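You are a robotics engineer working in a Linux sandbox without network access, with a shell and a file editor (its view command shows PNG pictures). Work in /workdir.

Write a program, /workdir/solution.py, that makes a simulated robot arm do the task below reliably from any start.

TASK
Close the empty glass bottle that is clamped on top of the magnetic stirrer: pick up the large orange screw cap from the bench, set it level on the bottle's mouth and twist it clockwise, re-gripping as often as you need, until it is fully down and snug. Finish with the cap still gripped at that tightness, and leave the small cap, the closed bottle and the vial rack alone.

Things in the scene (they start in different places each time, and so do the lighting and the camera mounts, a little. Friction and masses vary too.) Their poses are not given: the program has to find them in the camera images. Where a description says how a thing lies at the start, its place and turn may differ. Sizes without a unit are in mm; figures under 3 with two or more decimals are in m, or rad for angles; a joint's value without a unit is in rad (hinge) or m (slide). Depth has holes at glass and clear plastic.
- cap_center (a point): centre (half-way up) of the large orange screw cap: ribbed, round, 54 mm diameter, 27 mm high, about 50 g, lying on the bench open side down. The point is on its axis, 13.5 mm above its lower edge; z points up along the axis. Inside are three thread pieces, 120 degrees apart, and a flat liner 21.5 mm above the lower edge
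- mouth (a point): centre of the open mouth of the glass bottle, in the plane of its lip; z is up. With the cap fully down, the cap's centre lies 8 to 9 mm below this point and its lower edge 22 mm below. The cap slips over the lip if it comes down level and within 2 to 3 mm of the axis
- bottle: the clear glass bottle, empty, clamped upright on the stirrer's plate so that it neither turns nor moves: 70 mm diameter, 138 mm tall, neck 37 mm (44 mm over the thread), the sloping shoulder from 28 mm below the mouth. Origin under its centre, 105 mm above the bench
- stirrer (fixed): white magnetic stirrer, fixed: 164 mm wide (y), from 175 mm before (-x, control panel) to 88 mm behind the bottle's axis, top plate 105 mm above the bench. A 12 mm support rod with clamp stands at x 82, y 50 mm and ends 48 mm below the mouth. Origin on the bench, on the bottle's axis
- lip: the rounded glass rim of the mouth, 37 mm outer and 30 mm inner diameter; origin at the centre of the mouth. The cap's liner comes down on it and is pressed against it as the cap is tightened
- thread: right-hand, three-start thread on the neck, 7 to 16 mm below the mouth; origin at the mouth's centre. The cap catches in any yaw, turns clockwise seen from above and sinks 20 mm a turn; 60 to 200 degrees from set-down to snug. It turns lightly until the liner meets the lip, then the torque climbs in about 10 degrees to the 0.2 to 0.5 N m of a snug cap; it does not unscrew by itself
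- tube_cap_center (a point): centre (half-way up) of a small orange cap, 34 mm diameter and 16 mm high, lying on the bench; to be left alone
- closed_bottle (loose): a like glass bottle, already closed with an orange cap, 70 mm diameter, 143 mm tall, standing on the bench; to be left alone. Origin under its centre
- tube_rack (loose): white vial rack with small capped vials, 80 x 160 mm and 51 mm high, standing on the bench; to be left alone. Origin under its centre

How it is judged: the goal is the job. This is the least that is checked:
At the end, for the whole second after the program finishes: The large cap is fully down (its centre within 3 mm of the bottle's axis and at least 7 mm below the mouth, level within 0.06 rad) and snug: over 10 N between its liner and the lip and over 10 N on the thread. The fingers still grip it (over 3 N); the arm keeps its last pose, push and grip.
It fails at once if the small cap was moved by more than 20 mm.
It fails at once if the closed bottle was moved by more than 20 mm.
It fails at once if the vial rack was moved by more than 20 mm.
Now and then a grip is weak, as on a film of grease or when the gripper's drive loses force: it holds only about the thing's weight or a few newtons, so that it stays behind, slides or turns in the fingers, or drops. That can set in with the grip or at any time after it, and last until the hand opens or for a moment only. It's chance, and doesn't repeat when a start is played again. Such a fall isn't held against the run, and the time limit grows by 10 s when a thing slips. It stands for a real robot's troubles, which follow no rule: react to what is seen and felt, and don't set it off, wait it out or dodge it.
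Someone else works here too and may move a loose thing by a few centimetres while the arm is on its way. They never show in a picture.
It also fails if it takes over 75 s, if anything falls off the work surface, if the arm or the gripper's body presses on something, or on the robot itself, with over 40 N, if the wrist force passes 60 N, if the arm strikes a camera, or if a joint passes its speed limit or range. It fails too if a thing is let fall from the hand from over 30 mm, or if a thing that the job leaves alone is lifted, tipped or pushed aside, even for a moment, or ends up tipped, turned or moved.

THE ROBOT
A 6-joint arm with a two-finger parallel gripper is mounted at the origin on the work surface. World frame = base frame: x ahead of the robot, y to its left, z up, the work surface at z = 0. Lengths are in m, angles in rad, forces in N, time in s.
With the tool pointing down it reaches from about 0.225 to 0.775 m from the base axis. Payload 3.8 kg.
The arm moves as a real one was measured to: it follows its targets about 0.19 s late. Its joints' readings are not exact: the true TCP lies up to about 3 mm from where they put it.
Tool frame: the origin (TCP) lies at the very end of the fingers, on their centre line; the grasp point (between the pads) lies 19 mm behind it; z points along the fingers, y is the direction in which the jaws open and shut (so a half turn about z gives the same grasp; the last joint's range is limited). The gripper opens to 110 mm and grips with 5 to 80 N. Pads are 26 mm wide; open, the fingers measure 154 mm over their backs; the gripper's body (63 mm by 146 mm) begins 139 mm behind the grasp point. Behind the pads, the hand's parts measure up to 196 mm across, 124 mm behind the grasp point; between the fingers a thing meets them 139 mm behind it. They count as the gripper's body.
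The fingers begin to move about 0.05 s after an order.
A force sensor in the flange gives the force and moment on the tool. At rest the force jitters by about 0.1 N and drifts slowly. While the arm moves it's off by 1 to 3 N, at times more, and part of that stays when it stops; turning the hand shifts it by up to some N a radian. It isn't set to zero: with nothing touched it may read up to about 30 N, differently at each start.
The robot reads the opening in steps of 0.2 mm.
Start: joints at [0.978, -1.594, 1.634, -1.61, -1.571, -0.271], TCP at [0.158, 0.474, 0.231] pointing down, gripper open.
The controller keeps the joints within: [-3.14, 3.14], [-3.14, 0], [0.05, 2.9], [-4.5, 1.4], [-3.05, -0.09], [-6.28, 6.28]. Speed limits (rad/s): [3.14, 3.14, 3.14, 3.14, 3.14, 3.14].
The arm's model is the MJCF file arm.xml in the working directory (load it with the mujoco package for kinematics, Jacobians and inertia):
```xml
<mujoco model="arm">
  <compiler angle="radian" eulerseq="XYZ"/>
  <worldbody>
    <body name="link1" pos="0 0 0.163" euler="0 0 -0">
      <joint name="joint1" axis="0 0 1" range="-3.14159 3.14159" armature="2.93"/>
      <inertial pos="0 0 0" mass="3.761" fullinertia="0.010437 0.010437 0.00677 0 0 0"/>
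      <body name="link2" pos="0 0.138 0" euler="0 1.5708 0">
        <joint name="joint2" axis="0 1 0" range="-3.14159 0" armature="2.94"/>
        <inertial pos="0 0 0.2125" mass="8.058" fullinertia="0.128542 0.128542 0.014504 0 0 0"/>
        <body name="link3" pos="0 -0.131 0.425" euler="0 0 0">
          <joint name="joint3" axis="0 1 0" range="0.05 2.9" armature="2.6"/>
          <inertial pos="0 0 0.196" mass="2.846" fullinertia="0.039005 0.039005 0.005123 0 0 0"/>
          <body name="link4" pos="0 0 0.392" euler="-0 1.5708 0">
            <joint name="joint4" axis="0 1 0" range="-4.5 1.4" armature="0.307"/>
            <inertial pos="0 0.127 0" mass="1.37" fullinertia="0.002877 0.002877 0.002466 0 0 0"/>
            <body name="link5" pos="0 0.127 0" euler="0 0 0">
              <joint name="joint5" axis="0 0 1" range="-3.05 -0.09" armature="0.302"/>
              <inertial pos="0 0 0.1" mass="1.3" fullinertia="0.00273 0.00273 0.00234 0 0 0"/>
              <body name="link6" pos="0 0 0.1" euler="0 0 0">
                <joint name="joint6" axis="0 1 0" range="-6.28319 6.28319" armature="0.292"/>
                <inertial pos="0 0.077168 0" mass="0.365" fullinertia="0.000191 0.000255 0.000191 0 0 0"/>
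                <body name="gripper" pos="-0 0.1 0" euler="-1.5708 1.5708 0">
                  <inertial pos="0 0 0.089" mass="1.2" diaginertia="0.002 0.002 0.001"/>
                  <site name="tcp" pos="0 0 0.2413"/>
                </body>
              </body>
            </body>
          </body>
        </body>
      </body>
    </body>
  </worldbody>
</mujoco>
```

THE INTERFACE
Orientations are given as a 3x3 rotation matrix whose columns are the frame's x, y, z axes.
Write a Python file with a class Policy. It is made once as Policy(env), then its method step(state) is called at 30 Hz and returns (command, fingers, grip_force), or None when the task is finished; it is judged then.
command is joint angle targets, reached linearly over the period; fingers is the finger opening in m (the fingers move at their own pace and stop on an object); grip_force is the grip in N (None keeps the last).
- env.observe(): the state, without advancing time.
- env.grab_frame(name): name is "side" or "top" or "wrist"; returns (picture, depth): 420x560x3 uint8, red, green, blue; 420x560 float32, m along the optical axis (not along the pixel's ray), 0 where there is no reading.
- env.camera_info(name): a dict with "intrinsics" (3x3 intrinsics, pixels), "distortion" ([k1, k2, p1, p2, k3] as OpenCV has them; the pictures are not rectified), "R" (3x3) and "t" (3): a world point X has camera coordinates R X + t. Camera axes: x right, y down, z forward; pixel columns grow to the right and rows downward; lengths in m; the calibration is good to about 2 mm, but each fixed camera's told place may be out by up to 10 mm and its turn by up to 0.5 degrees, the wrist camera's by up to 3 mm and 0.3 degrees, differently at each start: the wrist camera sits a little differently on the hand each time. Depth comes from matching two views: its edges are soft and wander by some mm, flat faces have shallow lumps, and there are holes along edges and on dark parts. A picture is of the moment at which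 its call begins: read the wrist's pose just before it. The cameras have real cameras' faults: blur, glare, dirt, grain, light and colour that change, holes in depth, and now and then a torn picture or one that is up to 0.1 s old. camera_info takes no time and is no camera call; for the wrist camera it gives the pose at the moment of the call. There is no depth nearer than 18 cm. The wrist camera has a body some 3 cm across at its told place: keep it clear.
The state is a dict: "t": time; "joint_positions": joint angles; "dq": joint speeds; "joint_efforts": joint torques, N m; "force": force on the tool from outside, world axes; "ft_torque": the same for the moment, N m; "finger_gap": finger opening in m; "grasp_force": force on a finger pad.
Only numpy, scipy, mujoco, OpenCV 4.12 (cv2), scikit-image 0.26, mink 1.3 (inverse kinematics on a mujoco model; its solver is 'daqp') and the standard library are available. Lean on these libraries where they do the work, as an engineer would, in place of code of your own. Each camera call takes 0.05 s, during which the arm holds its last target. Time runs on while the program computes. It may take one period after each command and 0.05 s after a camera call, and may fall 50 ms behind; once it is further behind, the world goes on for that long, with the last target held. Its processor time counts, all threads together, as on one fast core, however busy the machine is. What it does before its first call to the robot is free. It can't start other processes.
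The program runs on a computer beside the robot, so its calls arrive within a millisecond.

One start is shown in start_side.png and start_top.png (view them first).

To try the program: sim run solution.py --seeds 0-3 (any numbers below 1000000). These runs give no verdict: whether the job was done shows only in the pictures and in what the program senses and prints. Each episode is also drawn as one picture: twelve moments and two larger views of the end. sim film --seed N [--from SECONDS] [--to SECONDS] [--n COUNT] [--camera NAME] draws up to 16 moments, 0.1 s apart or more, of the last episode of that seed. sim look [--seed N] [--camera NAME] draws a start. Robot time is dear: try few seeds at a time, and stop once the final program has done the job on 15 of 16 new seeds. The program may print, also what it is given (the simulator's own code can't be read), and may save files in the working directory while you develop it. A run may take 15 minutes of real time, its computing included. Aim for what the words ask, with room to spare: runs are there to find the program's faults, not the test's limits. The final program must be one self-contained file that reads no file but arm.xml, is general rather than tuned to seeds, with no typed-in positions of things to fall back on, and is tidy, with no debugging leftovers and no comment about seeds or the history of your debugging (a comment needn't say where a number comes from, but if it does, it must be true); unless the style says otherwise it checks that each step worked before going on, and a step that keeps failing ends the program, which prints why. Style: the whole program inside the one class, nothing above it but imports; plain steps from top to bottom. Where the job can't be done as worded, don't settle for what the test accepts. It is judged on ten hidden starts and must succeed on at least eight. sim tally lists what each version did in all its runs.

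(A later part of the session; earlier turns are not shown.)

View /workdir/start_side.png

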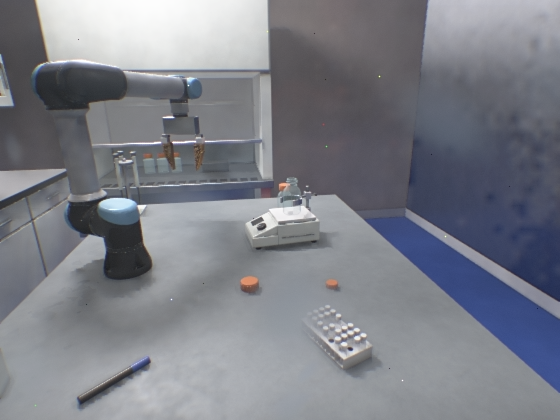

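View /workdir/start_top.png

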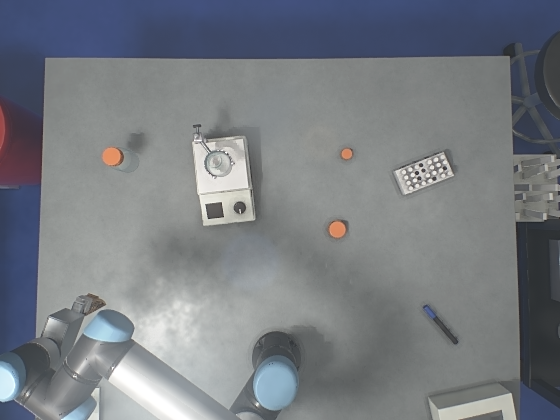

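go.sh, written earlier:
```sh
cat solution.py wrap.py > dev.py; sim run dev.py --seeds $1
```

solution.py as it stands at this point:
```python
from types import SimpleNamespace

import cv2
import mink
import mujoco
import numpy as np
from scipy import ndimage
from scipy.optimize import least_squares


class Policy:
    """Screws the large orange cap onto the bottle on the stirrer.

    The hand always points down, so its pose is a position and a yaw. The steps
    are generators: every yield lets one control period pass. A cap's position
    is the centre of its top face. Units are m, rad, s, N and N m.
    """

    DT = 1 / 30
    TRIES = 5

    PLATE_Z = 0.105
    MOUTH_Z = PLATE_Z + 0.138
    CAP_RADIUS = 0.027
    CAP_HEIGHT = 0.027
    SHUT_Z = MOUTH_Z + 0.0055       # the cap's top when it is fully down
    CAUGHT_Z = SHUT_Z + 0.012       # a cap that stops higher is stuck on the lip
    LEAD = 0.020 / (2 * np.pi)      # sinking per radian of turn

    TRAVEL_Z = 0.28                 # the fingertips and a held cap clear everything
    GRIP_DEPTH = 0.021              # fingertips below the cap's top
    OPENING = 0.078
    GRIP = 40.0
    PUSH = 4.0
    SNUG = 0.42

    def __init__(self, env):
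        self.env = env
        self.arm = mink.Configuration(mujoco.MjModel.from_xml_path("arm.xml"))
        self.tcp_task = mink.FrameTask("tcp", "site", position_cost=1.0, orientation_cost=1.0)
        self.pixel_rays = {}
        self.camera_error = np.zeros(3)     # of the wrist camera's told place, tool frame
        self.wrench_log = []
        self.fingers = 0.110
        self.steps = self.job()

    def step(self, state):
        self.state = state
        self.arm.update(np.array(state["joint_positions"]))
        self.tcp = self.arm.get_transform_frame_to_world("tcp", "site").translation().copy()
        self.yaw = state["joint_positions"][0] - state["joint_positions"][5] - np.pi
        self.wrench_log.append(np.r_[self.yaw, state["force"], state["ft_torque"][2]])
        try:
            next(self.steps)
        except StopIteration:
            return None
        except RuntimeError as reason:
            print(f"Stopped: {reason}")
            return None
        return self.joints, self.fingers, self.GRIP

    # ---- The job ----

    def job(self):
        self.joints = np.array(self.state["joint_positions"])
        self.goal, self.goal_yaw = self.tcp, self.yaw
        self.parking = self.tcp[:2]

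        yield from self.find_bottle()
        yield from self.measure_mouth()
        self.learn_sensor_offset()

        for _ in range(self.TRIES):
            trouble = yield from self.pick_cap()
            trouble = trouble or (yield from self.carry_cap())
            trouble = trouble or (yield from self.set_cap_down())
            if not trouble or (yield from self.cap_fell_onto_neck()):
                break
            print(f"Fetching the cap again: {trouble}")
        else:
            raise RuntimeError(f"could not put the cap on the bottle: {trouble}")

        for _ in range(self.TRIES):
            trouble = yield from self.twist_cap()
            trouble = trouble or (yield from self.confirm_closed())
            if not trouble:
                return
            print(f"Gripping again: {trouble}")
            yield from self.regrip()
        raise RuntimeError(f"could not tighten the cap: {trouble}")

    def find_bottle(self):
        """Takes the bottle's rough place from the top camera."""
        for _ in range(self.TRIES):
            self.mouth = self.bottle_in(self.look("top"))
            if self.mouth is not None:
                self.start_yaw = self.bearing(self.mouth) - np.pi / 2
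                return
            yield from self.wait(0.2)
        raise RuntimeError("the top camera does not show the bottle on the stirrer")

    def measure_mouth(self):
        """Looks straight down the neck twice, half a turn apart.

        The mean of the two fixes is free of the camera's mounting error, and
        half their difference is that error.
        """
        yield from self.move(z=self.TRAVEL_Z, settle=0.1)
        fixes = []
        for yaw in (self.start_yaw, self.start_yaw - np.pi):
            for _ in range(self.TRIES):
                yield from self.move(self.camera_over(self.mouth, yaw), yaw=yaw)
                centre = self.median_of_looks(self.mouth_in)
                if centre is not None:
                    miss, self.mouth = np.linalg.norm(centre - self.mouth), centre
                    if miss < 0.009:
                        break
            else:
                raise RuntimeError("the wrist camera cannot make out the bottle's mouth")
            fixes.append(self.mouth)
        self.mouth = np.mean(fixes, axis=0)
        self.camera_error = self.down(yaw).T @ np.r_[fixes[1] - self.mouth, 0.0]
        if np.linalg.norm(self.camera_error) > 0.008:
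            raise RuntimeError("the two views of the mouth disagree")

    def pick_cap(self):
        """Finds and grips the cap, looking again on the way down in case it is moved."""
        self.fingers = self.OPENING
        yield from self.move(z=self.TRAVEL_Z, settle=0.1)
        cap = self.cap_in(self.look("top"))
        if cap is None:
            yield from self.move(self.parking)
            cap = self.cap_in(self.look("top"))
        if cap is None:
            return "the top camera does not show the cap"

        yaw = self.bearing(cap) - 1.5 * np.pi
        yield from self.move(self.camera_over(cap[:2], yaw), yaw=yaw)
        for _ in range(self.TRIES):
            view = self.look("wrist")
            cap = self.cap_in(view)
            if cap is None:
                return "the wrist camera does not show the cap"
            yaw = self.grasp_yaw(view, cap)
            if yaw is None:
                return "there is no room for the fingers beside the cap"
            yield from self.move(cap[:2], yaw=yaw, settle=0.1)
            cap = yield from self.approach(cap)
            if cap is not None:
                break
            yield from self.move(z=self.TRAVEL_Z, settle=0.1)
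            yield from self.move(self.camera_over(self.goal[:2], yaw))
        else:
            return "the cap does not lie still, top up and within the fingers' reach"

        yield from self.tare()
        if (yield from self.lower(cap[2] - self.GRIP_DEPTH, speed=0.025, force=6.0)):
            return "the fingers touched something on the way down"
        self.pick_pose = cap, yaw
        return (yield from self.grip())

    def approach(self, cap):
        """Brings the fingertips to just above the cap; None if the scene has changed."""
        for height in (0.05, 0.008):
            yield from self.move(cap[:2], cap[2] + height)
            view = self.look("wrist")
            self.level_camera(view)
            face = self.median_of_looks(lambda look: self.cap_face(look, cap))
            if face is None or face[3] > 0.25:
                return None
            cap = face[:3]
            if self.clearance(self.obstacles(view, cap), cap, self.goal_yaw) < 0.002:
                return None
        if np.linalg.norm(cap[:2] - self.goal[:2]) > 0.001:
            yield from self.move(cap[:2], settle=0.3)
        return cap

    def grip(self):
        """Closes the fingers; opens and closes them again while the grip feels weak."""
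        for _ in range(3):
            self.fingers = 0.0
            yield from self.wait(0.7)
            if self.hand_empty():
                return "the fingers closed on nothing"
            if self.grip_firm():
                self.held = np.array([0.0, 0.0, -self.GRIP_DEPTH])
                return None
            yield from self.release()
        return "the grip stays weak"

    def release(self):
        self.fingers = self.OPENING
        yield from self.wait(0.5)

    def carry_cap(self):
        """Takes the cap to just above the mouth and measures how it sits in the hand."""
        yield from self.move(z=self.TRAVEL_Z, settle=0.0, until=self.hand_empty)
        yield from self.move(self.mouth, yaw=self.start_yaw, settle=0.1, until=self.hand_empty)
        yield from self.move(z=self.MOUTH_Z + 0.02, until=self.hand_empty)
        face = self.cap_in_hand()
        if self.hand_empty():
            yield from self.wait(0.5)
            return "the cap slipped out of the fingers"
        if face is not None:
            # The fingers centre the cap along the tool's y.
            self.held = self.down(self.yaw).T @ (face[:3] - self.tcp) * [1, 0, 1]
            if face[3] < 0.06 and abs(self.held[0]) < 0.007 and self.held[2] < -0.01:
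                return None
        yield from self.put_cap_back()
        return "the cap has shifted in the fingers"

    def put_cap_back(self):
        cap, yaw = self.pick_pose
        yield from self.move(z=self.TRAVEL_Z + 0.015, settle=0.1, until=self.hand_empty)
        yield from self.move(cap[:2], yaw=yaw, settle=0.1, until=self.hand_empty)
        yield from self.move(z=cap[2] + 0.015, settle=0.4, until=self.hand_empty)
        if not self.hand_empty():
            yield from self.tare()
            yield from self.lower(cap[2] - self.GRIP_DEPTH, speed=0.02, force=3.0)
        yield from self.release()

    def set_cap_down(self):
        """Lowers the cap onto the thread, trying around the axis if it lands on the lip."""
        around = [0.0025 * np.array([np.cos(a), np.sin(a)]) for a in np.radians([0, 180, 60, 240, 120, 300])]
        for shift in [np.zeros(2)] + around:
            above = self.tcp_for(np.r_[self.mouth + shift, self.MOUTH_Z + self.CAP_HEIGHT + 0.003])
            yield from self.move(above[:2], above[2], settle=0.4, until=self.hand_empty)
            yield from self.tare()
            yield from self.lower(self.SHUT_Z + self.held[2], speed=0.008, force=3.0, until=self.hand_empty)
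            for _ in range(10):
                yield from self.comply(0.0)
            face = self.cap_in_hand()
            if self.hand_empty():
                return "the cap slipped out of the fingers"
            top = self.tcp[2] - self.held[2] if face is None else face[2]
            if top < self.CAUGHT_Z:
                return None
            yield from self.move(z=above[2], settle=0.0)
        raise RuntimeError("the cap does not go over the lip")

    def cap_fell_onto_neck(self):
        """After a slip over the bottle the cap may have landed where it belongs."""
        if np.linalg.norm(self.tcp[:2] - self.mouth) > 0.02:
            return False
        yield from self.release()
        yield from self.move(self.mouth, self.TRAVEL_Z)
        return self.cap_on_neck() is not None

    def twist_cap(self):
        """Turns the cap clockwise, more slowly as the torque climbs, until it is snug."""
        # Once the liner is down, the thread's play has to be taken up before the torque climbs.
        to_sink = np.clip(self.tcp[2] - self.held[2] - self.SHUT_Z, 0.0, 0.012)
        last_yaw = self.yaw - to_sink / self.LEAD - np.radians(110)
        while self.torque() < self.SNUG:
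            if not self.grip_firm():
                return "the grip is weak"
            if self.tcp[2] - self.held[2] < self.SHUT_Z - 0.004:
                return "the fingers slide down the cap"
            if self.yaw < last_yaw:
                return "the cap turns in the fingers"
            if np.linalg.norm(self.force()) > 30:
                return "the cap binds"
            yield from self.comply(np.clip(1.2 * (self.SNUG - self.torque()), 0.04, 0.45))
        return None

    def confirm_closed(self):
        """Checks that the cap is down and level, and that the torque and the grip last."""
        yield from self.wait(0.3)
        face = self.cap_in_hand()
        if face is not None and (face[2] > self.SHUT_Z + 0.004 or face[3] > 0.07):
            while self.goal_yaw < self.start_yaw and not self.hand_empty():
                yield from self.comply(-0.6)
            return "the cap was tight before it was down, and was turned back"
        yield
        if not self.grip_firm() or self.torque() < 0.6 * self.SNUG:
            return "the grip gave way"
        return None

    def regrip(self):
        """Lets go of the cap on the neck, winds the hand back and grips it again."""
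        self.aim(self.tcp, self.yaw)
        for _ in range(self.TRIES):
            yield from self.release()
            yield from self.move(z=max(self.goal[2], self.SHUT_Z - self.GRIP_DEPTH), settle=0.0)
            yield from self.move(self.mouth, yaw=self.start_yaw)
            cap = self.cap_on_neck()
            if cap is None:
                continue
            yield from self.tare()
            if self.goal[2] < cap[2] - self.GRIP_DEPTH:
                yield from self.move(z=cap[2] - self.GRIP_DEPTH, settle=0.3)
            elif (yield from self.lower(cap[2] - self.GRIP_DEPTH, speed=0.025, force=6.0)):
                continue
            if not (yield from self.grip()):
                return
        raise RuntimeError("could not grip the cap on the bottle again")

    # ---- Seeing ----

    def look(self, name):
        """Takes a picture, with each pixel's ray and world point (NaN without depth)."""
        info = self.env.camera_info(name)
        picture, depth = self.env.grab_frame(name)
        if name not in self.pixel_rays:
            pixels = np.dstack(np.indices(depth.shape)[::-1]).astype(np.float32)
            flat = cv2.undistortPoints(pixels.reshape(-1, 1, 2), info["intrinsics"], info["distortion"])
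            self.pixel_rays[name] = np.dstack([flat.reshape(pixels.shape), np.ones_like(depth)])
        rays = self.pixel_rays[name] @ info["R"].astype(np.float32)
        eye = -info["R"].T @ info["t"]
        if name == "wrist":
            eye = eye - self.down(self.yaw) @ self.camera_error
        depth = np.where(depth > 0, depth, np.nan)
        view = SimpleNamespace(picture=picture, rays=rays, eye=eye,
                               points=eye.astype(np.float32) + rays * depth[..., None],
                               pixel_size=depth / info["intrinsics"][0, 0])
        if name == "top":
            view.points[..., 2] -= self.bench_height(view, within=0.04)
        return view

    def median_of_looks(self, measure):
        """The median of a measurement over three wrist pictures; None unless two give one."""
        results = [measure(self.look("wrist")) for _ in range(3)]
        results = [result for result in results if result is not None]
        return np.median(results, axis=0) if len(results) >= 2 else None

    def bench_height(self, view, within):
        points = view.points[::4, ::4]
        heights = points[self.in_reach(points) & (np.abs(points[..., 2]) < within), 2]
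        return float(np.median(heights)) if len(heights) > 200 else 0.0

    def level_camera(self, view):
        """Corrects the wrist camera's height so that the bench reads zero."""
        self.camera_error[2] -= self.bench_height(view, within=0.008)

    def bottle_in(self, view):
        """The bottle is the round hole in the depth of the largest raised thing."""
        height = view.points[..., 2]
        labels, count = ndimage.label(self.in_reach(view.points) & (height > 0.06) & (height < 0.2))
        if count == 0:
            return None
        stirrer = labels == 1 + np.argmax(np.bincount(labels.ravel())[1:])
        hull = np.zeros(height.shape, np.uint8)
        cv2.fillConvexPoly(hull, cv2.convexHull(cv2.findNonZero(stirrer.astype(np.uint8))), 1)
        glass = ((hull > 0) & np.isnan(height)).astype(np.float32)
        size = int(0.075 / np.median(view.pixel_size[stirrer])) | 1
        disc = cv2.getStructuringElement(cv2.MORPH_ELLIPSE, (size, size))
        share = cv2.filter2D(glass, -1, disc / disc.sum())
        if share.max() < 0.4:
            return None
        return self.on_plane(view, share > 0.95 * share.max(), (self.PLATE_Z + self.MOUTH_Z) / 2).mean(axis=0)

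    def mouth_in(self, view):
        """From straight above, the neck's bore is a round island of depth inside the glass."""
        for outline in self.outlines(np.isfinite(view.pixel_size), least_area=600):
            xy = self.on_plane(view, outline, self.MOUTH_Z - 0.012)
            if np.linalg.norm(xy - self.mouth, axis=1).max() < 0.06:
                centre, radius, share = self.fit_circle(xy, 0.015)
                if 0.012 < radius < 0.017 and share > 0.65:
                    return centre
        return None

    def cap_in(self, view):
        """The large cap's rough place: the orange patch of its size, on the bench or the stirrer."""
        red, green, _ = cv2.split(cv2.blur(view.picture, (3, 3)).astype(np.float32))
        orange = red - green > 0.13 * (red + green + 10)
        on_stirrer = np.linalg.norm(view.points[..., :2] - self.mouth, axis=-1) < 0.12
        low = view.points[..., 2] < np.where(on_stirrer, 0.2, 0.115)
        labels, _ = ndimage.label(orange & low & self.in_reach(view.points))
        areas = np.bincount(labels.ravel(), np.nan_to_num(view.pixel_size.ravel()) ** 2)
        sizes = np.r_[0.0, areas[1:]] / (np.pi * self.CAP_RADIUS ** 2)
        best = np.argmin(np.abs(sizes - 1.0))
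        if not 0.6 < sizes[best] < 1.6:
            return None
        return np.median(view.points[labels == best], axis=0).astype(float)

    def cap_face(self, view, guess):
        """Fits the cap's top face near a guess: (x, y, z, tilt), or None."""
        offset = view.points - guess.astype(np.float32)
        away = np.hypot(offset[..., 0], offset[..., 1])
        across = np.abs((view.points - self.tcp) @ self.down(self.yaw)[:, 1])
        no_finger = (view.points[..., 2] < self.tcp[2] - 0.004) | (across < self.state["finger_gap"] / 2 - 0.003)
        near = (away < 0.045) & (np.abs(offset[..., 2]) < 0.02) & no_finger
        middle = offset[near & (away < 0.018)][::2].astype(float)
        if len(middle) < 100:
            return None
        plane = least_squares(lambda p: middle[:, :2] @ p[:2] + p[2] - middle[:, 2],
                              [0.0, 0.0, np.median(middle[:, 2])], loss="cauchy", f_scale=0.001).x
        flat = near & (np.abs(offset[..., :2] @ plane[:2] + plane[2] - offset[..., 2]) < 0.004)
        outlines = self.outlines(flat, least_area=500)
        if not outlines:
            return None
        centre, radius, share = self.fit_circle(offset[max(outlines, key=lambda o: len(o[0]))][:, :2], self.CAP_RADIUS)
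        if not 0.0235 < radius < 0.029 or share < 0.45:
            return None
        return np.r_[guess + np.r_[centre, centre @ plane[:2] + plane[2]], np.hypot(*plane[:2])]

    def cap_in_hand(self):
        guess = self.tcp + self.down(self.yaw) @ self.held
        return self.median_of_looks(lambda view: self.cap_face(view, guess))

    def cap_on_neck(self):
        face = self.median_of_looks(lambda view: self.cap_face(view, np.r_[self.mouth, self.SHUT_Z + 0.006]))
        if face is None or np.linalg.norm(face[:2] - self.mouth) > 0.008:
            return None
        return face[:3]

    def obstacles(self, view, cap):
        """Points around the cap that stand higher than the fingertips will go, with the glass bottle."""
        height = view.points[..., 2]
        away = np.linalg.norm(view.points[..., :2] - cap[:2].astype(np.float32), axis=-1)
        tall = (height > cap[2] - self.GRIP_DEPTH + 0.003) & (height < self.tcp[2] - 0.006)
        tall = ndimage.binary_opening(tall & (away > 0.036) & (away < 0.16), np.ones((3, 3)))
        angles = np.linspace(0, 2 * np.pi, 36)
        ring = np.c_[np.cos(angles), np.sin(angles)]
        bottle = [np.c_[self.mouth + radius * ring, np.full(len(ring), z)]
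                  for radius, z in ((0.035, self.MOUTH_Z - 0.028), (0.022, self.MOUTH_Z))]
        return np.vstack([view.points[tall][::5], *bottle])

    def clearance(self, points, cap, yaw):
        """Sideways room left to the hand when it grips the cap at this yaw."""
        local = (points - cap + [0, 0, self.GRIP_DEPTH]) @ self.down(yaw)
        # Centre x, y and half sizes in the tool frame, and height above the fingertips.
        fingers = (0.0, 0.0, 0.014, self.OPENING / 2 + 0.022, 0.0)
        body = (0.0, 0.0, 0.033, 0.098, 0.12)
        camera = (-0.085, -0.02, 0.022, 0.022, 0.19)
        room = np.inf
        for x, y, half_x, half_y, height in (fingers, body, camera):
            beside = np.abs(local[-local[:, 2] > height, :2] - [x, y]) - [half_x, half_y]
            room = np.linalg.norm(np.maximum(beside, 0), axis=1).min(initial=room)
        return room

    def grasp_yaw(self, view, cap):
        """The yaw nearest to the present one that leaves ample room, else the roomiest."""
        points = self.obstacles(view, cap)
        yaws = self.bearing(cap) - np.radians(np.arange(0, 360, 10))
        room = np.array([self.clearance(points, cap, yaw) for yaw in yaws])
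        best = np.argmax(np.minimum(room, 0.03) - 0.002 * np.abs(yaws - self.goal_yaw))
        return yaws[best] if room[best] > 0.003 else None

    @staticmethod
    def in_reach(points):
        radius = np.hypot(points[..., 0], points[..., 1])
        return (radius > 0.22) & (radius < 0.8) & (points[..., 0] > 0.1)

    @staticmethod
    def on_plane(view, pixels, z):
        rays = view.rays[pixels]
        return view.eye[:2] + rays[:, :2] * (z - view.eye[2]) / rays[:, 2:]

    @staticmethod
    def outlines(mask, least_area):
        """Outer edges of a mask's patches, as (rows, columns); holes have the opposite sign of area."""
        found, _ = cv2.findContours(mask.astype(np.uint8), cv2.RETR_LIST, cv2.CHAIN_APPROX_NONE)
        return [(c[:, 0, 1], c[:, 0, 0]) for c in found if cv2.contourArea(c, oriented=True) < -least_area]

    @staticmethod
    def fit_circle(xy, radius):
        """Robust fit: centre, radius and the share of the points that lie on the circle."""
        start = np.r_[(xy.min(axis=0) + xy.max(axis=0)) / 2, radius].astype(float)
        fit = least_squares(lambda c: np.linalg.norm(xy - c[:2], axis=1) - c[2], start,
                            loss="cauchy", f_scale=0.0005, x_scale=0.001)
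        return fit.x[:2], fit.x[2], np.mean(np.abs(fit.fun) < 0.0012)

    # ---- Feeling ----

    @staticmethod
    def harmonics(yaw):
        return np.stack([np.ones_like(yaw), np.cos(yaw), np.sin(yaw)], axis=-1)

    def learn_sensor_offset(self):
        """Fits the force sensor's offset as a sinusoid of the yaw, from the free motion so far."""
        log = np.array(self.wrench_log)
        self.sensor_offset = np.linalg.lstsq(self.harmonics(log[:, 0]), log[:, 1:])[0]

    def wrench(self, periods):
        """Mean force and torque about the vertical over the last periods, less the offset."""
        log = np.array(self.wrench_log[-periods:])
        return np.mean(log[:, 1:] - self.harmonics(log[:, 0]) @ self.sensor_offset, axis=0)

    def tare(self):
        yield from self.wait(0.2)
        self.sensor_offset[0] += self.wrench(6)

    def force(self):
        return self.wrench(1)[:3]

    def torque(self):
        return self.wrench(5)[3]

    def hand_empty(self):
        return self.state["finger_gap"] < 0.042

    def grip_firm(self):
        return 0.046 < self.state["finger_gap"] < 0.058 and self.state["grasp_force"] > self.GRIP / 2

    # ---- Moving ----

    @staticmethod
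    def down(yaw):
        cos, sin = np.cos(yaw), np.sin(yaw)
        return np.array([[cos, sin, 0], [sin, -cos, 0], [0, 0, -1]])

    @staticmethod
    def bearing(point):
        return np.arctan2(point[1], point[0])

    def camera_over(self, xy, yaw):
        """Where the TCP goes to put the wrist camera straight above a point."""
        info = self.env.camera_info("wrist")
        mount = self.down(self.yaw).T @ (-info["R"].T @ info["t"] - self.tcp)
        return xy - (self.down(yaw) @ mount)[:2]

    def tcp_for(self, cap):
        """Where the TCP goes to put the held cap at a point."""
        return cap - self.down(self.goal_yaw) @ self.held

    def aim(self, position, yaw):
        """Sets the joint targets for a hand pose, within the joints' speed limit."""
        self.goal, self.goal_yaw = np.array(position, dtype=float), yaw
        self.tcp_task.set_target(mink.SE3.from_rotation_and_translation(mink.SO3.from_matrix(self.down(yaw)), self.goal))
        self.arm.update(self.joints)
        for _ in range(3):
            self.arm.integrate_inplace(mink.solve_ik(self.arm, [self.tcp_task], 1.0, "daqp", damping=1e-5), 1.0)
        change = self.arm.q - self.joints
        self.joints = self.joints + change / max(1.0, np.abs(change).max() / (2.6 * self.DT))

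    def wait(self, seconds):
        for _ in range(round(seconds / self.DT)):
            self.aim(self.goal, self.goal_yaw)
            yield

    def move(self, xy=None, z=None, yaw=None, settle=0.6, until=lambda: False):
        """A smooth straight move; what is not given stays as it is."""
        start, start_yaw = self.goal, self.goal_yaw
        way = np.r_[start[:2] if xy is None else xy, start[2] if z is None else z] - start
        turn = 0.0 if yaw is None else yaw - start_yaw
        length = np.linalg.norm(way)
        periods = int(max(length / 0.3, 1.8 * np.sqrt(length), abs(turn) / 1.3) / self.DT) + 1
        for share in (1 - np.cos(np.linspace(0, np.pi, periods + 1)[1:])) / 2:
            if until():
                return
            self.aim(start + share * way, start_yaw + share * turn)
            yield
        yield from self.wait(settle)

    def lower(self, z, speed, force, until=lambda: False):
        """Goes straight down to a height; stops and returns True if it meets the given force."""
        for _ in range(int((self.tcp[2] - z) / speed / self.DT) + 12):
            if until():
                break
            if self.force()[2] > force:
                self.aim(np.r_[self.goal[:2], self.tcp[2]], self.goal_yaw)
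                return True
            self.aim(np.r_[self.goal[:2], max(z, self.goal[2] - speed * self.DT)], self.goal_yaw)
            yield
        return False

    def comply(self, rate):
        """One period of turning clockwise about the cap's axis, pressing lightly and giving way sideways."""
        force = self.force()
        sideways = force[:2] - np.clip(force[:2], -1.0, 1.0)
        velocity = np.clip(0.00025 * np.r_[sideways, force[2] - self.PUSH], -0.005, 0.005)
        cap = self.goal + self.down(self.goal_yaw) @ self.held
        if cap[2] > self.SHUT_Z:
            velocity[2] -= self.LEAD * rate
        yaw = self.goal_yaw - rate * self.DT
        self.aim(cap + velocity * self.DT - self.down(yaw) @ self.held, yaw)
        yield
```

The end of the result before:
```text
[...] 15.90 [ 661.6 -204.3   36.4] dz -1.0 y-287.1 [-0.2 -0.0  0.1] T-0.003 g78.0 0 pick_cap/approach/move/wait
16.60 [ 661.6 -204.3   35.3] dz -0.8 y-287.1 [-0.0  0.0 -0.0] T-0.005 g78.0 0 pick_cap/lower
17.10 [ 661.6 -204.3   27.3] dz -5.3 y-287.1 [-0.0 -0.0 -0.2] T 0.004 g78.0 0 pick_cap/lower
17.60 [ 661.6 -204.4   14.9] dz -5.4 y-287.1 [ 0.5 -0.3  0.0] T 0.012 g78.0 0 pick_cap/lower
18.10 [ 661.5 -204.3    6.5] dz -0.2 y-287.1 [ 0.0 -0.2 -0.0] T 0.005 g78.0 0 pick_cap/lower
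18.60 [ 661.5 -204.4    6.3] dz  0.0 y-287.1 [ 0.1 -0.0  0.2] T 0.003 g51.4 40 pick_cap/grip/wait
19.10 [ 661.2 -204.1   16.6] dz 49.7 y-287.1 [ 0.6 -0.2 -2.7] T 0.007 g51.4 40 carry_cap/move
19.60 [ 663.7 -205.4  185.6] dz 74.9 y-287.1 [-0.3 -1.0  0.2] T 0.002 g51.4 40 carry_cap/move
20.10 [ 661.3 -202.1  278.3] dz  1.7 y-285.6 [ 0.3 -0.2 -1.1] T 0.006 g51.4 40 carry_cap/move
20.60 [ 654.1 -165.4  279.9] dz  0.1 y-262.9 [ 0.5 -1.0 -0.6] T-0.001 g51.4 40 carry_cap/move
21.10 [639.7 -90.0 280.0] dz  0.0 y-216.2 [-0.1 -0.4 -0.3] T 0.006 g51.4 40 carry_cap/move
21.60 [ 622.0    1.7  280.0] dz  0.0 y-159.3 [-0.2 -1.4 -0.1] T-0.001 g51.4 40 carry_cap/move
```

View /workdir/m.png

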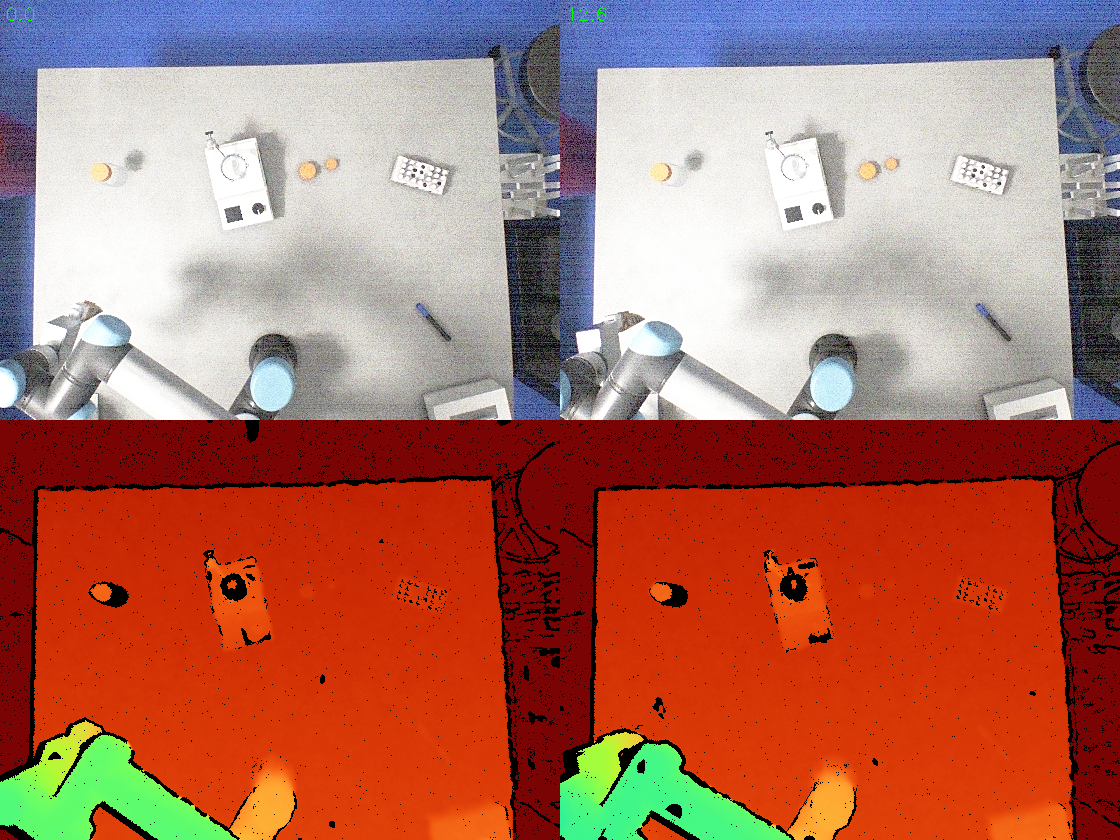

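```bash
cd /workdir; cat > off.py <<'E'
import pickle,numpy as np,cv2,importlib,solution
np.set_printoptions(precision=4,suppress=True,linewidth=170)
def load(n):
    return pickle.load(open(f'd/r{n}.pkl','rb'))
def view(f,mouth=None):
    class E:
        def camera_info(_,n): return f[2]
        def grab_frame(_,n): return f[3],f[4]
    P=solution.Policy(E()); P.tcp,P.yaw,P.camera_error=f[5],f[6],f[7].copy(); P.state={'finger_gap':f[8]}; P.goal_yaw=P.yaw; P.mouth=mouth
    return P,P.look(f[1])
E
cat > t1.py <<'E'
from off import *
fr,log=load(7)
for i,f in enumerate(fr):
    if 8<f[0]<16:
        P,v=view(f,np.array([.592,.133])); c=P.cap_in(v); print(i,round(f[0],1),f[7],c,c is not None and P.cap_face(v,c),P.bench_height(v,.008),P.bench_height(v,.02))
        if i==9: 
            o=P.obstacles(v,c); print(len(o),P.clearance(o,c,P.yaw))
T=[]
for n in (5,3,7,9):
    fr,log=load(n); T.append(np.vstack([cv2.resize(cv2.normalize(fr[k][3][195:255,185:305,::-1],None,0,255,cv2.NORM_MINMAX),None,fx=4,fy=4,interpolation=cv2.INTER_CUBIC) for k in (-4,-1)]))
fr,log=load(8)
B=np.hstack([cv2.resize(x,(480,360)) for k in (1,4) for x in (fr[k][3][...,::-1],np.dstack([(fr[k][4]>0).astype(np.uint8)*255]*3))])
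cv2.imwrite('m.png',np.vstack([np.hstack(T),B]))
E
python t1.py; for s in $(seq 100 123); do sim look --seed $s --camera top; done | tail -1; ls pics | grep look | wc -l
```

View /workdir/m.png

```text
8 8.5 [-0.0011  0.0008  0.    ] [ 0.6641 -0.2044  0.0217] [ 0.6647 -0.2049  0.0221  0.047 ] -0.005104005336761475 -0.005095064640045166
9 10.7 [-0.0011  0.0008  0.    ] [ 0.66   -0.2068  0.0226] [ 0.6616 -0.2042  0.0229  0.0078] -0.004455685615539551 -0.004439592361450195
74 0.0
10 10.7 [-0.0011  0.0008  0.0045] [ 0.66   -0.2067  0.0271] [ 0.6615 -0.2044  0.0273  0.004 ] -1.099705696105957e-05 6.288290023803711e-06
11 10.7 [-0.0011  0.0008  0.0045] [ 0.66   -0.2068  0.027 ] [ 0.6616 -0.2042  0.0272  0.0036] -3.269314765930176e-05 -1.7821788787841797e-05
12 10.7 [-0.0011  0.0008  0.0045] [ 0.66   -0.2067  0.0271] [ 0.6614 -0.2044  0.0273  0.0048] -1.9624829292297363e-05 -2.4437904357910156e-06
13 12.9 [-0.0011  0.0008  0.0045] [ 0.6642 -0.2046  0.0261] [ 0.6647 -0.2049  0.0265  0.0212] -0.0007077455520629883 -0.0006864070892333984
14 15.0 [-0.0011  0.0008  0.0045] [ 0.66   -0.2068  0.027 ] [ 0.6617 -0.2044  0.0272  0.0092] -3.275275230407715e-05 -1.8328428268432617e-05
15 15.0 [-0.0011  0.0008  0.0045] [ 0.6601 -0.2068  0.0271] [ 0.6616 -0.2043  0.0273  0.0101] -2.9206275939941406e-06 1.4901161193847656e-05
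16 15.0 [-0.0011  0.0008  0.0045] [ 0.66   -0.2068  0.0271] [ 0.6616 -0.2046  0.0273  0.0068] -1.2740492820739746e-05 5.125999450683594e-06
17 15.0 [-0.0011  0.0008  0.0045] [ 0.66   -0.2067  0.0271] [ 0.6615 -0.2044  0.0273  0.0031] 2.060830593109131e-05 3.719329833984375e-05
picture: /workdir/pics/look_31.png
31
```

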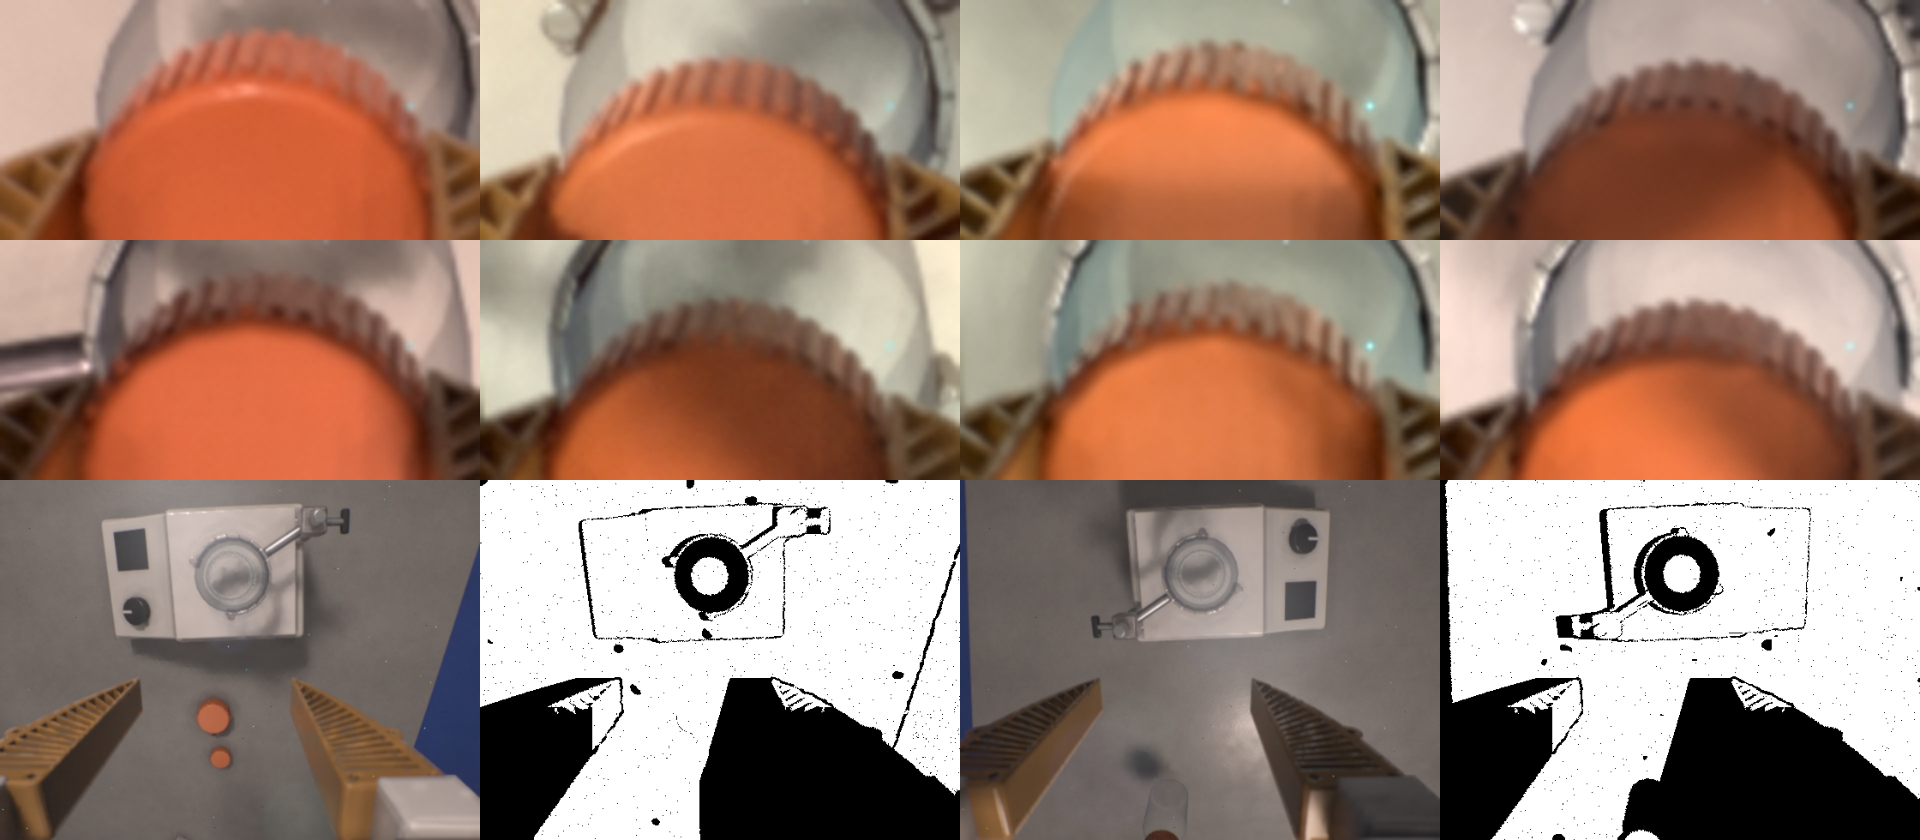

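```bash
cd /workdir; cat > t2.py <<'E'
from off import *
from scipy import ndimage
fr,log=load(7)
P,v=view(fr[9],np.array([.592,.133])); c=P.cap_face(v,P.cap_in(v))[:3]; print(P.obstacles(v,c)[:2]-c)
h=v.points[...,2]; A=cv2.applyColorMap(np.clip((np.nan_to_num(h,nan=-1)+.01)*4000,0,255).astype(np.uint8),cv2.COLORMAP_TURBO)
ims=[cv2.imread(f'pics/look_{i}.png')[...,::-1] for i in list(range(1,7))+list(range(8,32))]+[load(8)[0][0][3]]
T=[]
for im in ims:
    r,g,b=cv2.split(cv2.blur(im,(3,3)).astype(np.float32)+10); w=np.log(r/b); roi=w[110:260,270:440]; w0=np.median(roi); roi=roi-w0
    o=[]
    for th in (.3,.4):
        L,k=ndimage.label(roi>th); o.append(np.sort(np.bincount(L.ravel())[1:])[::-1][:4])
    print(round(float(w0),2),np.round(np.sort(roi.ravel())[-150],2),*o)
    T.append(im[110:260,270:440,::-1])
T+= [T[0]*0]*(32-len(T))
G=np.vstack([np.hstack(T[i:i+8]) for i in range(0,32,8)])
cv2.imwrite('m.png',np.hstack([G,cv2.resize(A,(800,600))]))
E
python t2.py
```

View /workdir/m.png

```text
[[ 0.0433 -0.0074  0.0355]
 [ 0.0577  0.0059 -0.0072]]
-0.05 0.61 [269 103] [237  81]
0.05 0.7 [269 119] [236  96]
-0.01 0.75 [280 115] [253 100]
0.01 0.63 [257 119] [230  95]
-0.12 0.65 [267 100] [233  76]
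0.01 0.63 [261 114] [229  92]
0.05 0.66 [269 117] [241  89]
0.01 0.6 [253 104] [220  79]
0.01 0.46 [221  77] [175  45]
0.05 0.61 [261 102] [233  76]
0.01 0.6 [267 109] [233  89]
0.02 0.65 [267 116] [238  92]
0.03 0.73 [288 107] [257  92]
0.0 0.65 [252 111] [217  93]
0.03 0.62 [260 115] [221  91]
0.02 0.63 [264  98] [239  78]
0.02 0.54 [259  94] [216  68]
0.05 0.66 [252 109] [221  91]
0.02 0.71 [282 106] [257  84]
0.02 0.58 [251  96] [212  71]
0.06 0.75 [300 124] [268 102]
0.02 0.61 [258  95] [217  73]
0.02 0.32 [158  27] []
0.03 0.7 [266 120] [235 100]
0.01 0.52 [238  98] [194  70]
0.03 0.5 [252  88] [207  53]
0.02 0.57 [251  88] [215  61]
0.03 0.67 [253 108] [227  88]
0.01 0.67 [258 109] [225  88]
-0.02 0.54 [227  97] [183  72]
0.04 0.43 [199  83] [141  51]
```

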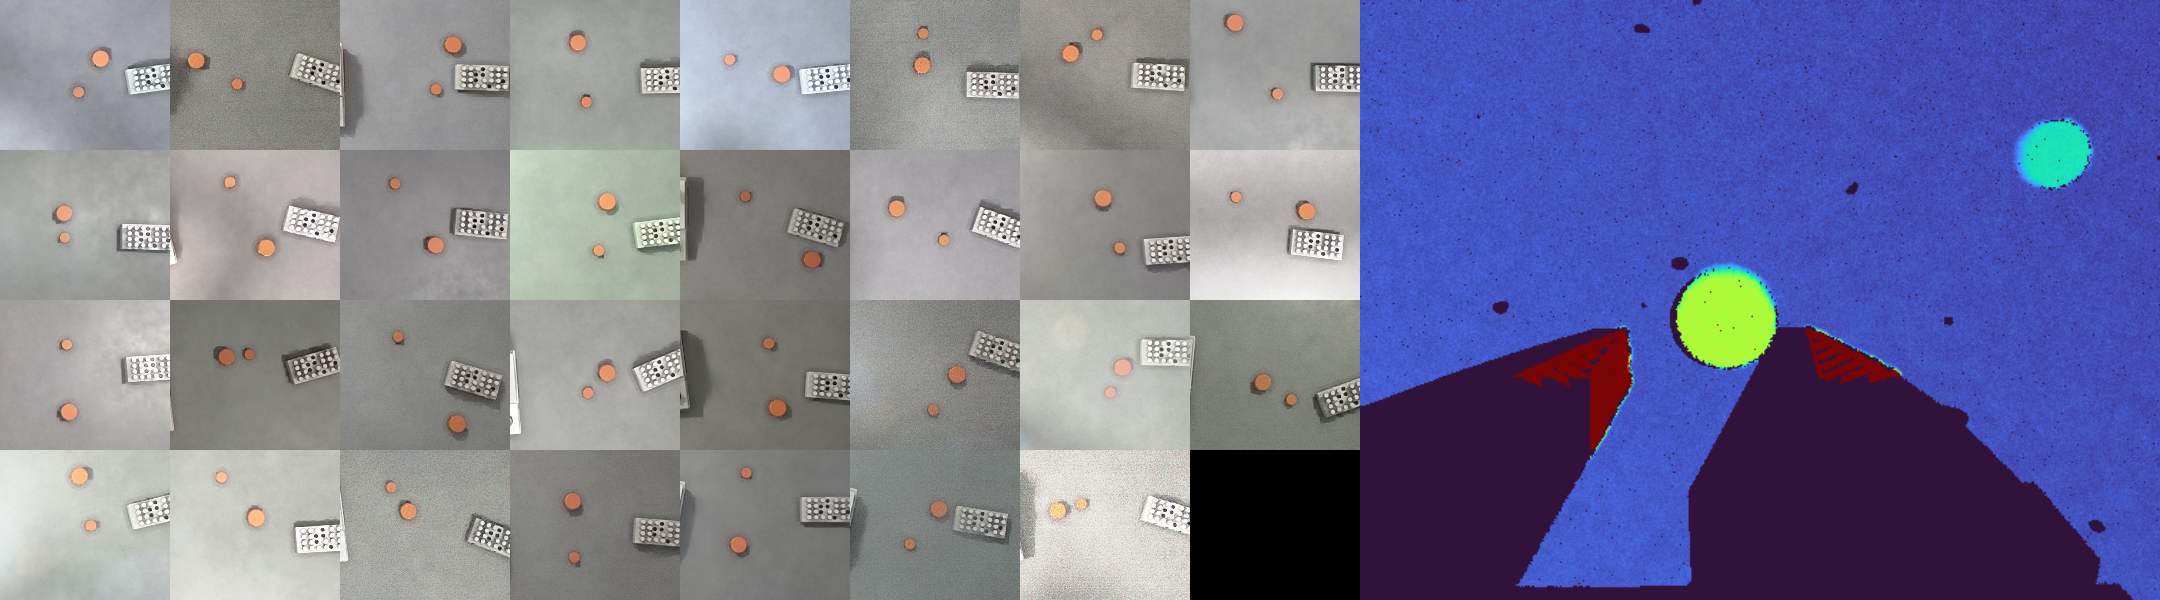

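```bash
cd /workdir; python - <<'E'
s=open('solution.py').read()
def rep(a,b):
    global s
    assert s.count(a)==1,a
    s=s.replace(a,b)
def between(a,b,new):
    global s
    i=s.index(a); j=s.index(b,i); s=s[:i]+new+s[j:]
between("    def cap_in(self, view):","    def cap_face(",'''    def cap_in(self, view):
        """The large cap's rough place: the orange patch of its size, on the bench or the stirrer."""
        red, _, blue = cv2.split(cv2.blur(view.picture, (3, 3)).astype(np.float32) + 10)
        on_stirrer = np.linalg.norm(view.points[..., :2] - self.mouth.astype(np.float32), axis=-1) < 0.12
        low = self.in_reach(view.points) & (view.points[..., 2] < np.where(on_stirrer, 0.2, 0.115))
        if not low.any():
            return None
        orange = np.log(red / blue)
        orange -= np.median(orange[low])
        labels, _ = ndimage.label(low & (orange > 0.17))
        best, best_misfit = None, 0.45
        for label in np.flatnonzero(np.bincount(labels.ravel())[1:] > 60) + 1:
            patch = labels == label
            patch &= orange > np.percentile(orange[patch], 90) / 2
            misfit = abs(np.sum(view.pixel_size[patch] ** 2) / (np.pi * self.CAP_RADIUS ** 2) - 1.1)
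            if misfit < best_misfit:
                best, best_misfit = np.median(view.points[patch], axis=0).astype(float), misfit
        return best

''')
rep('''        tall = (height > cap[2] - self.GRIP_DEPTH + 0.003) & (height < self.tcp[2] - 0.006)
        tall = ndimage.binary_opening(tall & (away > 0.036) & (away < 0.16), np.ones((3, 3)))
''','''        local = (view.points - self.tcp) @ self.down(self.yaw)
        own = (np.abs(local[..., 0]) < 0.025) & (np.abs(local[..., 1]) < 0.08) & (local[..., 2] < 0.005)
        own = cv2.dilate(own.astype(np.uint8), np.ones((11, 11))) > 0
        tall = (height > cap[2] - self.GRIP_DEPTH + 0.003) & (away > 0.036) & (away < 0.16) & ~own
        tall = ndimage.binary_opening(tall, np.ones((3, 3)))
''')
rep("OPENING = 0.078","OPENING = 0.072")
rep("GRIP = 40.0","GRIP = 50.0")
rep('return 0.046 < self','return 0.044 < self'); rep('< 0.042','< 0.040')
rep("yaw = self.bearing(cap) - 1.5 * np.pi","yaw = self.bearing(cap) - np.pi / 2")
rep("np.arange(0, 360, 10)","np.arange(-90, 270, 5)")
rep('''                if centre is not None:
                    miss, self.mouth = np.linalg.norm(centre - self.mouth), centre
                    if miss < 0.009:
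                        break
''','''                if centre is None:
                    rough = self.bottle_in(self.look("wrist"))
                    self.mouth = self.mouth if rough is None else rough
                    continue
                miss, self.mouth = np.linalg.norm(centre - self.mouth), centre
                if miss < 0.009:
                    break
''')
rep('''            view = self.look("wrist")
            cap = self.cap_in(view)
''','''            self.level_camera()
            view = self.look("wrist")
            cap = self.cap_in(view)
''')
rep('''            view = self.look("wrist")
            self.level_camera(view)
''','''            self.level_camera()
''')
rep("self.obstacles(view, cap), cap, self.goal_yaw)",'self.obstacles(self.look("wrist"), cap), cap, self.goal_yaw)')
rep("def level_camera(self, view):","def level_camera(self):")
rep("self.bench_height(view, within=0.008)",'self.bench_height(self.look("wrist"), within=0.01)')
rep('''            top = self.tcp[2] - self.held[2] if face is None else face[2]
            if top < self.CAUGHT_Z:
                return None
            yield from self.move(z=above[2], settle=0.0)
''','''            if face is not None:
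                self.note_hold(face)
            if self.tcp[2] - self.held[2] < self.CAUGHT_Z:
                return None
            yield from self.move(z=above[2], settle=0.0)
''')
rep('''            # The fingers centre the cap along the tool's y.
            self.held = self.down(self.yaw).T @ (face[:3] - self.tcp) * [1, 0, 1]
''','''            self.note_hold(face)
''')
rep('''    def put_cap_back(self):''','''    def note_hold(self, face):
        """Notes the cap's place in the tool frame; along y the fingers centre it."""
        self.held = self.down(self.yaw).T @ (face[:3] - self.tcp) * [1, 0, 1]

    def put_cap_back(self):''')
between("        while self.torque() < self.SNUG:","    def regrip(",'''        while self.grip_firm():
            if self.tcp[2] - self.held[2] < self.SHUT_Z - 0.004:
                return "the fingers slide down the cap"
            if self.yaw < last_yaw:
                return "the cap turns in the fingers"
            if np.linalg.norm(self.force()) > 30:
                return "the cap binds"
            if self.torque() > self.SNUG:
                yield from self.wait(0.7)
                if self.torque() > self.SNUG_AT_REST:
                    return None
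            yield from self.comply(np.clip(1.2 * (self.SNUG - self.torque()), 0.04, 0.45))
        return "the grip is weak"

    def confirm_closed(self):
        """Checks that the cap is down and level, and that the torque and the grip last."""
        face = self.cap_in_hand()
        top, tilt = (self.tcp[2] - self.held[2], 0.0) if face is None else face[2:]
        if top > self.SHUT_Z + 0.004 or tilt > 0.07:
            while self.goal_yaw < self.start_yaw and not self.hand_empty():
                yield from self.comply(-0.6)
            return "the cap was tight before it was down, and was turned back"
        yield from self.wait(0.2)
        if not self.grip_firm() or self.torque() < 0.8 * self.SNUG_AT_REST:
            return "the grip gave way"
        return None

''')
rep("    SNUG = 0.42\n","    SNUG = 0.42                     # torque at which the turning stops\n    SNUG_AT_REST = 0.26             # torque that must remain once it has stopped\n")
open('solution.py','w').write(s)
E
cat > t3.py <<'E'
from off import *
import time
for n in range(1,10):
    fr,log=load(n); P,v=view(fr[0]); P.mouth=m=P.bottle_in(v); t=time.time(); print(n,m,P.cap_in(v),round(time.time()-t,3),end=' ')
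    P,v=view(fr[1],m); print(P.bottle_in(v),P.mouth_in(v))
    for f in fr[7:16]:
        P,v=view(f,m); c=P.cap_in(v)
        if f[1]=='wrist' and c is not None:
            g=P.cap_face(v,c)
            if g is not None and f[5][2]<.27: print('    ',round(f[0],1),g,round(P.clearance(P.obstacles(v,g[:3]),g[:3],P.yaw),3)); break
E
python t3.py; sh go.sh 9-14
```

```text
1 [0.5284 0.0871] [ 0.626  -0.3452  0.0238] 0.024 [0.5264 0.0967] [0.5264 0.0955]
     11.0 [ 0.6141 -0.3156  0.0256  0.0135] 0.039
2 [0.5505 0.1038] [ 0.5986 -0.0933  0.0232] 0.018 [0.5419 0.1025] [0.5419 0.1017]
     10.3 [ 0.6062 -0.1032  0.0252  0.0061] 0.108
3 [0.5523 0.2053] [ 0.5866 -0.3135  0.0185] 0.018 [0.5574 0.1952] [0.5593 0.193 ]
     12.0 [ 0.5939 -0.3272  0.025   0.0133] 0.055
4 [0.5675 0.1831] [ 0.6505 -0.1146  0.0257] 0.013 [0.5688 0.188 ] [0.5689 0.1873]
     10.4 [ 0.6506 -0.1108  0.0269  0.0163] 0.21
5 [0.5833 0.173 ] [ 0.5286 -0.3304  0.0242] 0.014 [0.5845 0.1789] [0.5843 0.1779]
     11.1 [ 0.5337 -0.3327  0.0231  0.0041] 0.029
6 [0.5598 0.1049] [ 0.5788 -0.2424  0.0246] 0.017 [0.564  0.1113] [0.5637 0.1103]
     10.7 [ 0.5812 -0.2378  0.0271  0.0094] 0.115
7 [0.5888 0.1315] [ 0.6537 -0.204   0.0211] 0.018 [0.5953 0.135 ] [0.595  0.1344]
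     10.7 [ 0.6616 -0.2042  0.0229  0.0057] 0.241
8 [0.5992 0.104 ] [ 0.5995 -0.1245  0.0243] 0.016 [0.5905 0.1043] [0.5905 0.1028]
9 [0.5477 0.1928] [ 0.394  -0.3471  0.0219] 0.015 [0.5455 0.2008] [0.5454 0.1996]
     11.2 [ 0.4026 -0.3307  0.026   0.0051] 0.05
seed 9: ran (34.47 s)
  peaks (forces smoothed over 0.04 s; joint_speed as a share of its limit): {'wrist_N': 4.04, 'joint_speed': 0.79}; upsets: ['cap was moved 22 mm at 10.9 s']
  printed:
    18.5 inhand (array([  0.2,  -1.3, -21. ]), 'rel', array([ 1.3,  0. , 35.5]), 'tilt 0.005 yaw -0')
    23.2 inhand (array([  0.2,  -1.3, -22. ]), 'rel', array([1.3, 0.1, 1. ]), 'tilt 0.013 yaw 0')
    Gripping again: the grip is weak
    31.6 inhand (array([  0.1,  -1.4, -21.1]), 'rel', array([ 0.1, -1.3, -1.3]), 'tilt 0.006 yaw -95')
    hold T min 0.353 mean 0.361 max 0.369 last 0.358
    log 11 camerr [-1.  -0.5  0.2] F [0.5 0.  2.9] T 0.353 j6 0.350 grip 50 tcp-mouth [  0.2   0.  -22.3]
seed 10: ran (33.45 s, 0.07 s of it while the program computed)
  peaks (forces smoothed over 0.04 s; joint_speed as a share of its limit): {'wrist_N': 6.09, 'joint_speed': 0.82}
  printed:
    18.5 inhand (array([ -0.7,  -1.5, -21. ]), 'rel', array([ 1.3,  0.9, 35.5]), 'tilt 0.004 yaw 0')
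    22.4 inhand (array([ -0.5,  -1.7, -21.1]), 'rel', array([1.7, 0.1, 5.2]), 'tilt 0.004 yaw 0')
    30.5 inhand (array([ -0.7,  -1.5, -21. ]), 'rel', array([-1.1, -0.7, -1.1]), 'tilt 0.006 yaw -165')
    hold T min 0.348 mean 0.357 max 0.365 last 0.358
    log 10 camerr [1.2 3.  2.4] F [-0.1  0.9  4. ] T 0.359 j6 0.358 grip 50 tcp-mouth [  0.    0.5 -22.2]
seed 11: ran (36.44 s, 0.07 s of it while the program computed)
  peaks (forces smoothed over 0.04 s; joint_speed as a share of its limit): {'wrist_N': 5.55, 'joint_speed': 0.82}
  printed:
    19.6 inhand (array([ -0.7,  -0.9, -20.8]), 'rel', array([ 0.6,  0.9, 35.3]), 'tilt 0.006 yaw 0')
    23.9 inhand (array([ -0.6,  -1. , -20.9]), 'rel', array([0.9, 0.3, 2.3]), 'tilt 0.006 yaw 0')
    33.5 inhand (array([ -0.8,  -0.9, -20.8]), 'rel', array([-0.5, -1.1, -1.6]), 'tilt 0.018 yaw -136')
    hold T min 0.358 mean 0.429 max 0.473 last 0.425
    log 13 camerr [ 1.9 -0.9  0.7] F [-0.8  0.1  3.6] T 0.432 j6 0.430 grip 50 tcp-mouth [ -0.7   0.1 -22.5]
seed 12: ran (33.42 s)
  peaks (forces smoothed over 0.04 s; joint_speed as a share of its limit): {'wrist_N': 5.43, 'joint_speed': 0.82}
  printed:
    18.1 inhand (array([ -0.6,  -1.2, -21. ]), 'rel', array([ 0.9,  1. , 35.5]), 'tilt 0.001 yaw 0')
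    21.9 inhand (array([ -0.4,  -1.1, -21. ]), 'rel', array([1.1, 0.3, 5.6]), 'tilt 0.003 yaw 0')
    30.6 inhand (array([ -0.3,  -1.2, -21. ]), 'rel', array([-0.8, -0.7, -1. ]), 'tilt 0.003 yaw -169')
    hold T min 0.448 mean 0.453 max 0.462 last 0.453
    log 12 camerr [-1.4  1.1 -0.6] F [-0.6 -0.2  3.9] T 0.448 j6 0.461 grip 50 tcp-mouth [  0.1   0.2 -22. ]
seed 13: ran (43.07 s)
  peaks (forces smoothed over 0.04 s; joint_speed as a share of its limit): {'wrist_N': 4.53, 'joint_speed': 0.78}; upsets: ['cap was moved 32 mm at 10.4 s']
  printed:
    22.7 inhand (array([ -0.1,  -1.2, -21. ]), 'rel', array([ 1.1,  0.4, 35.5]), 'tilt 0.004 yaw 0')
    27.4 inhand (array([ -0.1,  -1.2, -26.6]), 'rel', array([1.1, 0.4, 5.5]), 'tilt 0.008 yaw -0')
    Gripping again: the grip is weak
    40.2 inhand (array([ -0.2,  -1.2, -21. ]), 'rel', array([-0.7, -0.6, -1.2]), 'tilt 0.010 yaw -173')
    hold T min 0.307 mean 0.319 max 0.327 last 0.318
    log 15 camerr [-0.9 -1.2 -0.5] F [0.3 0.2 3.5] T 0.317 j6 0.317 grip 50 tcp-mouth [  0.3   0.1 -22.3]
seed 14: ran (34.92 s)
  peaks (forces smoothed over 0.04 s; joint_speed as a share of its limit): {'wrist_N': 5.77, 'joint_speed': 0.82}
  printed:
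    19.1 inhand (array([ -0. ,  -1.4, -21. ]), 'rel', array([ 1.3,  0.3, 35.5]), 'tilt 0.008 yaw 0')
    22.9 inhand (array([ -0.2,  -1.1, -21.1]), 'rel', array([1.1, 0.4, 6.2]), 'tilt 0.005 yaw 0')
    32.1 inhand (array([ -0.2,  -1. , -21.1]), 'rel', array([-1. ,  0.2, -1.2]), 'tilt 0.012 yaw -186')
    hold T min 0.302 mean 0.310 max 0.319 last 0.311
    log 14 camerr [0.7 0.  0.8] F [-0.3  1.4  3. ] T 0.309 j6 0.312 grip 50 tcp-mouth [  0.    0.5 -22.2]
seed 9 drawn, picture: /workdir/pics/film_20_9.png
seed 10 drawn, picture: /workdir/pics/film_20_10.png
seed 11 drawn, picture: /workdir/pics/film_20_11.png
seed 12 drawn, picture: /workdir/pics/film_20_12.png
seed 13 drawn, picture: /workdir/pics/film_20_13.png
seed 14 drawn, picture: /workdir/pics/film_20_14.png
6 run
```

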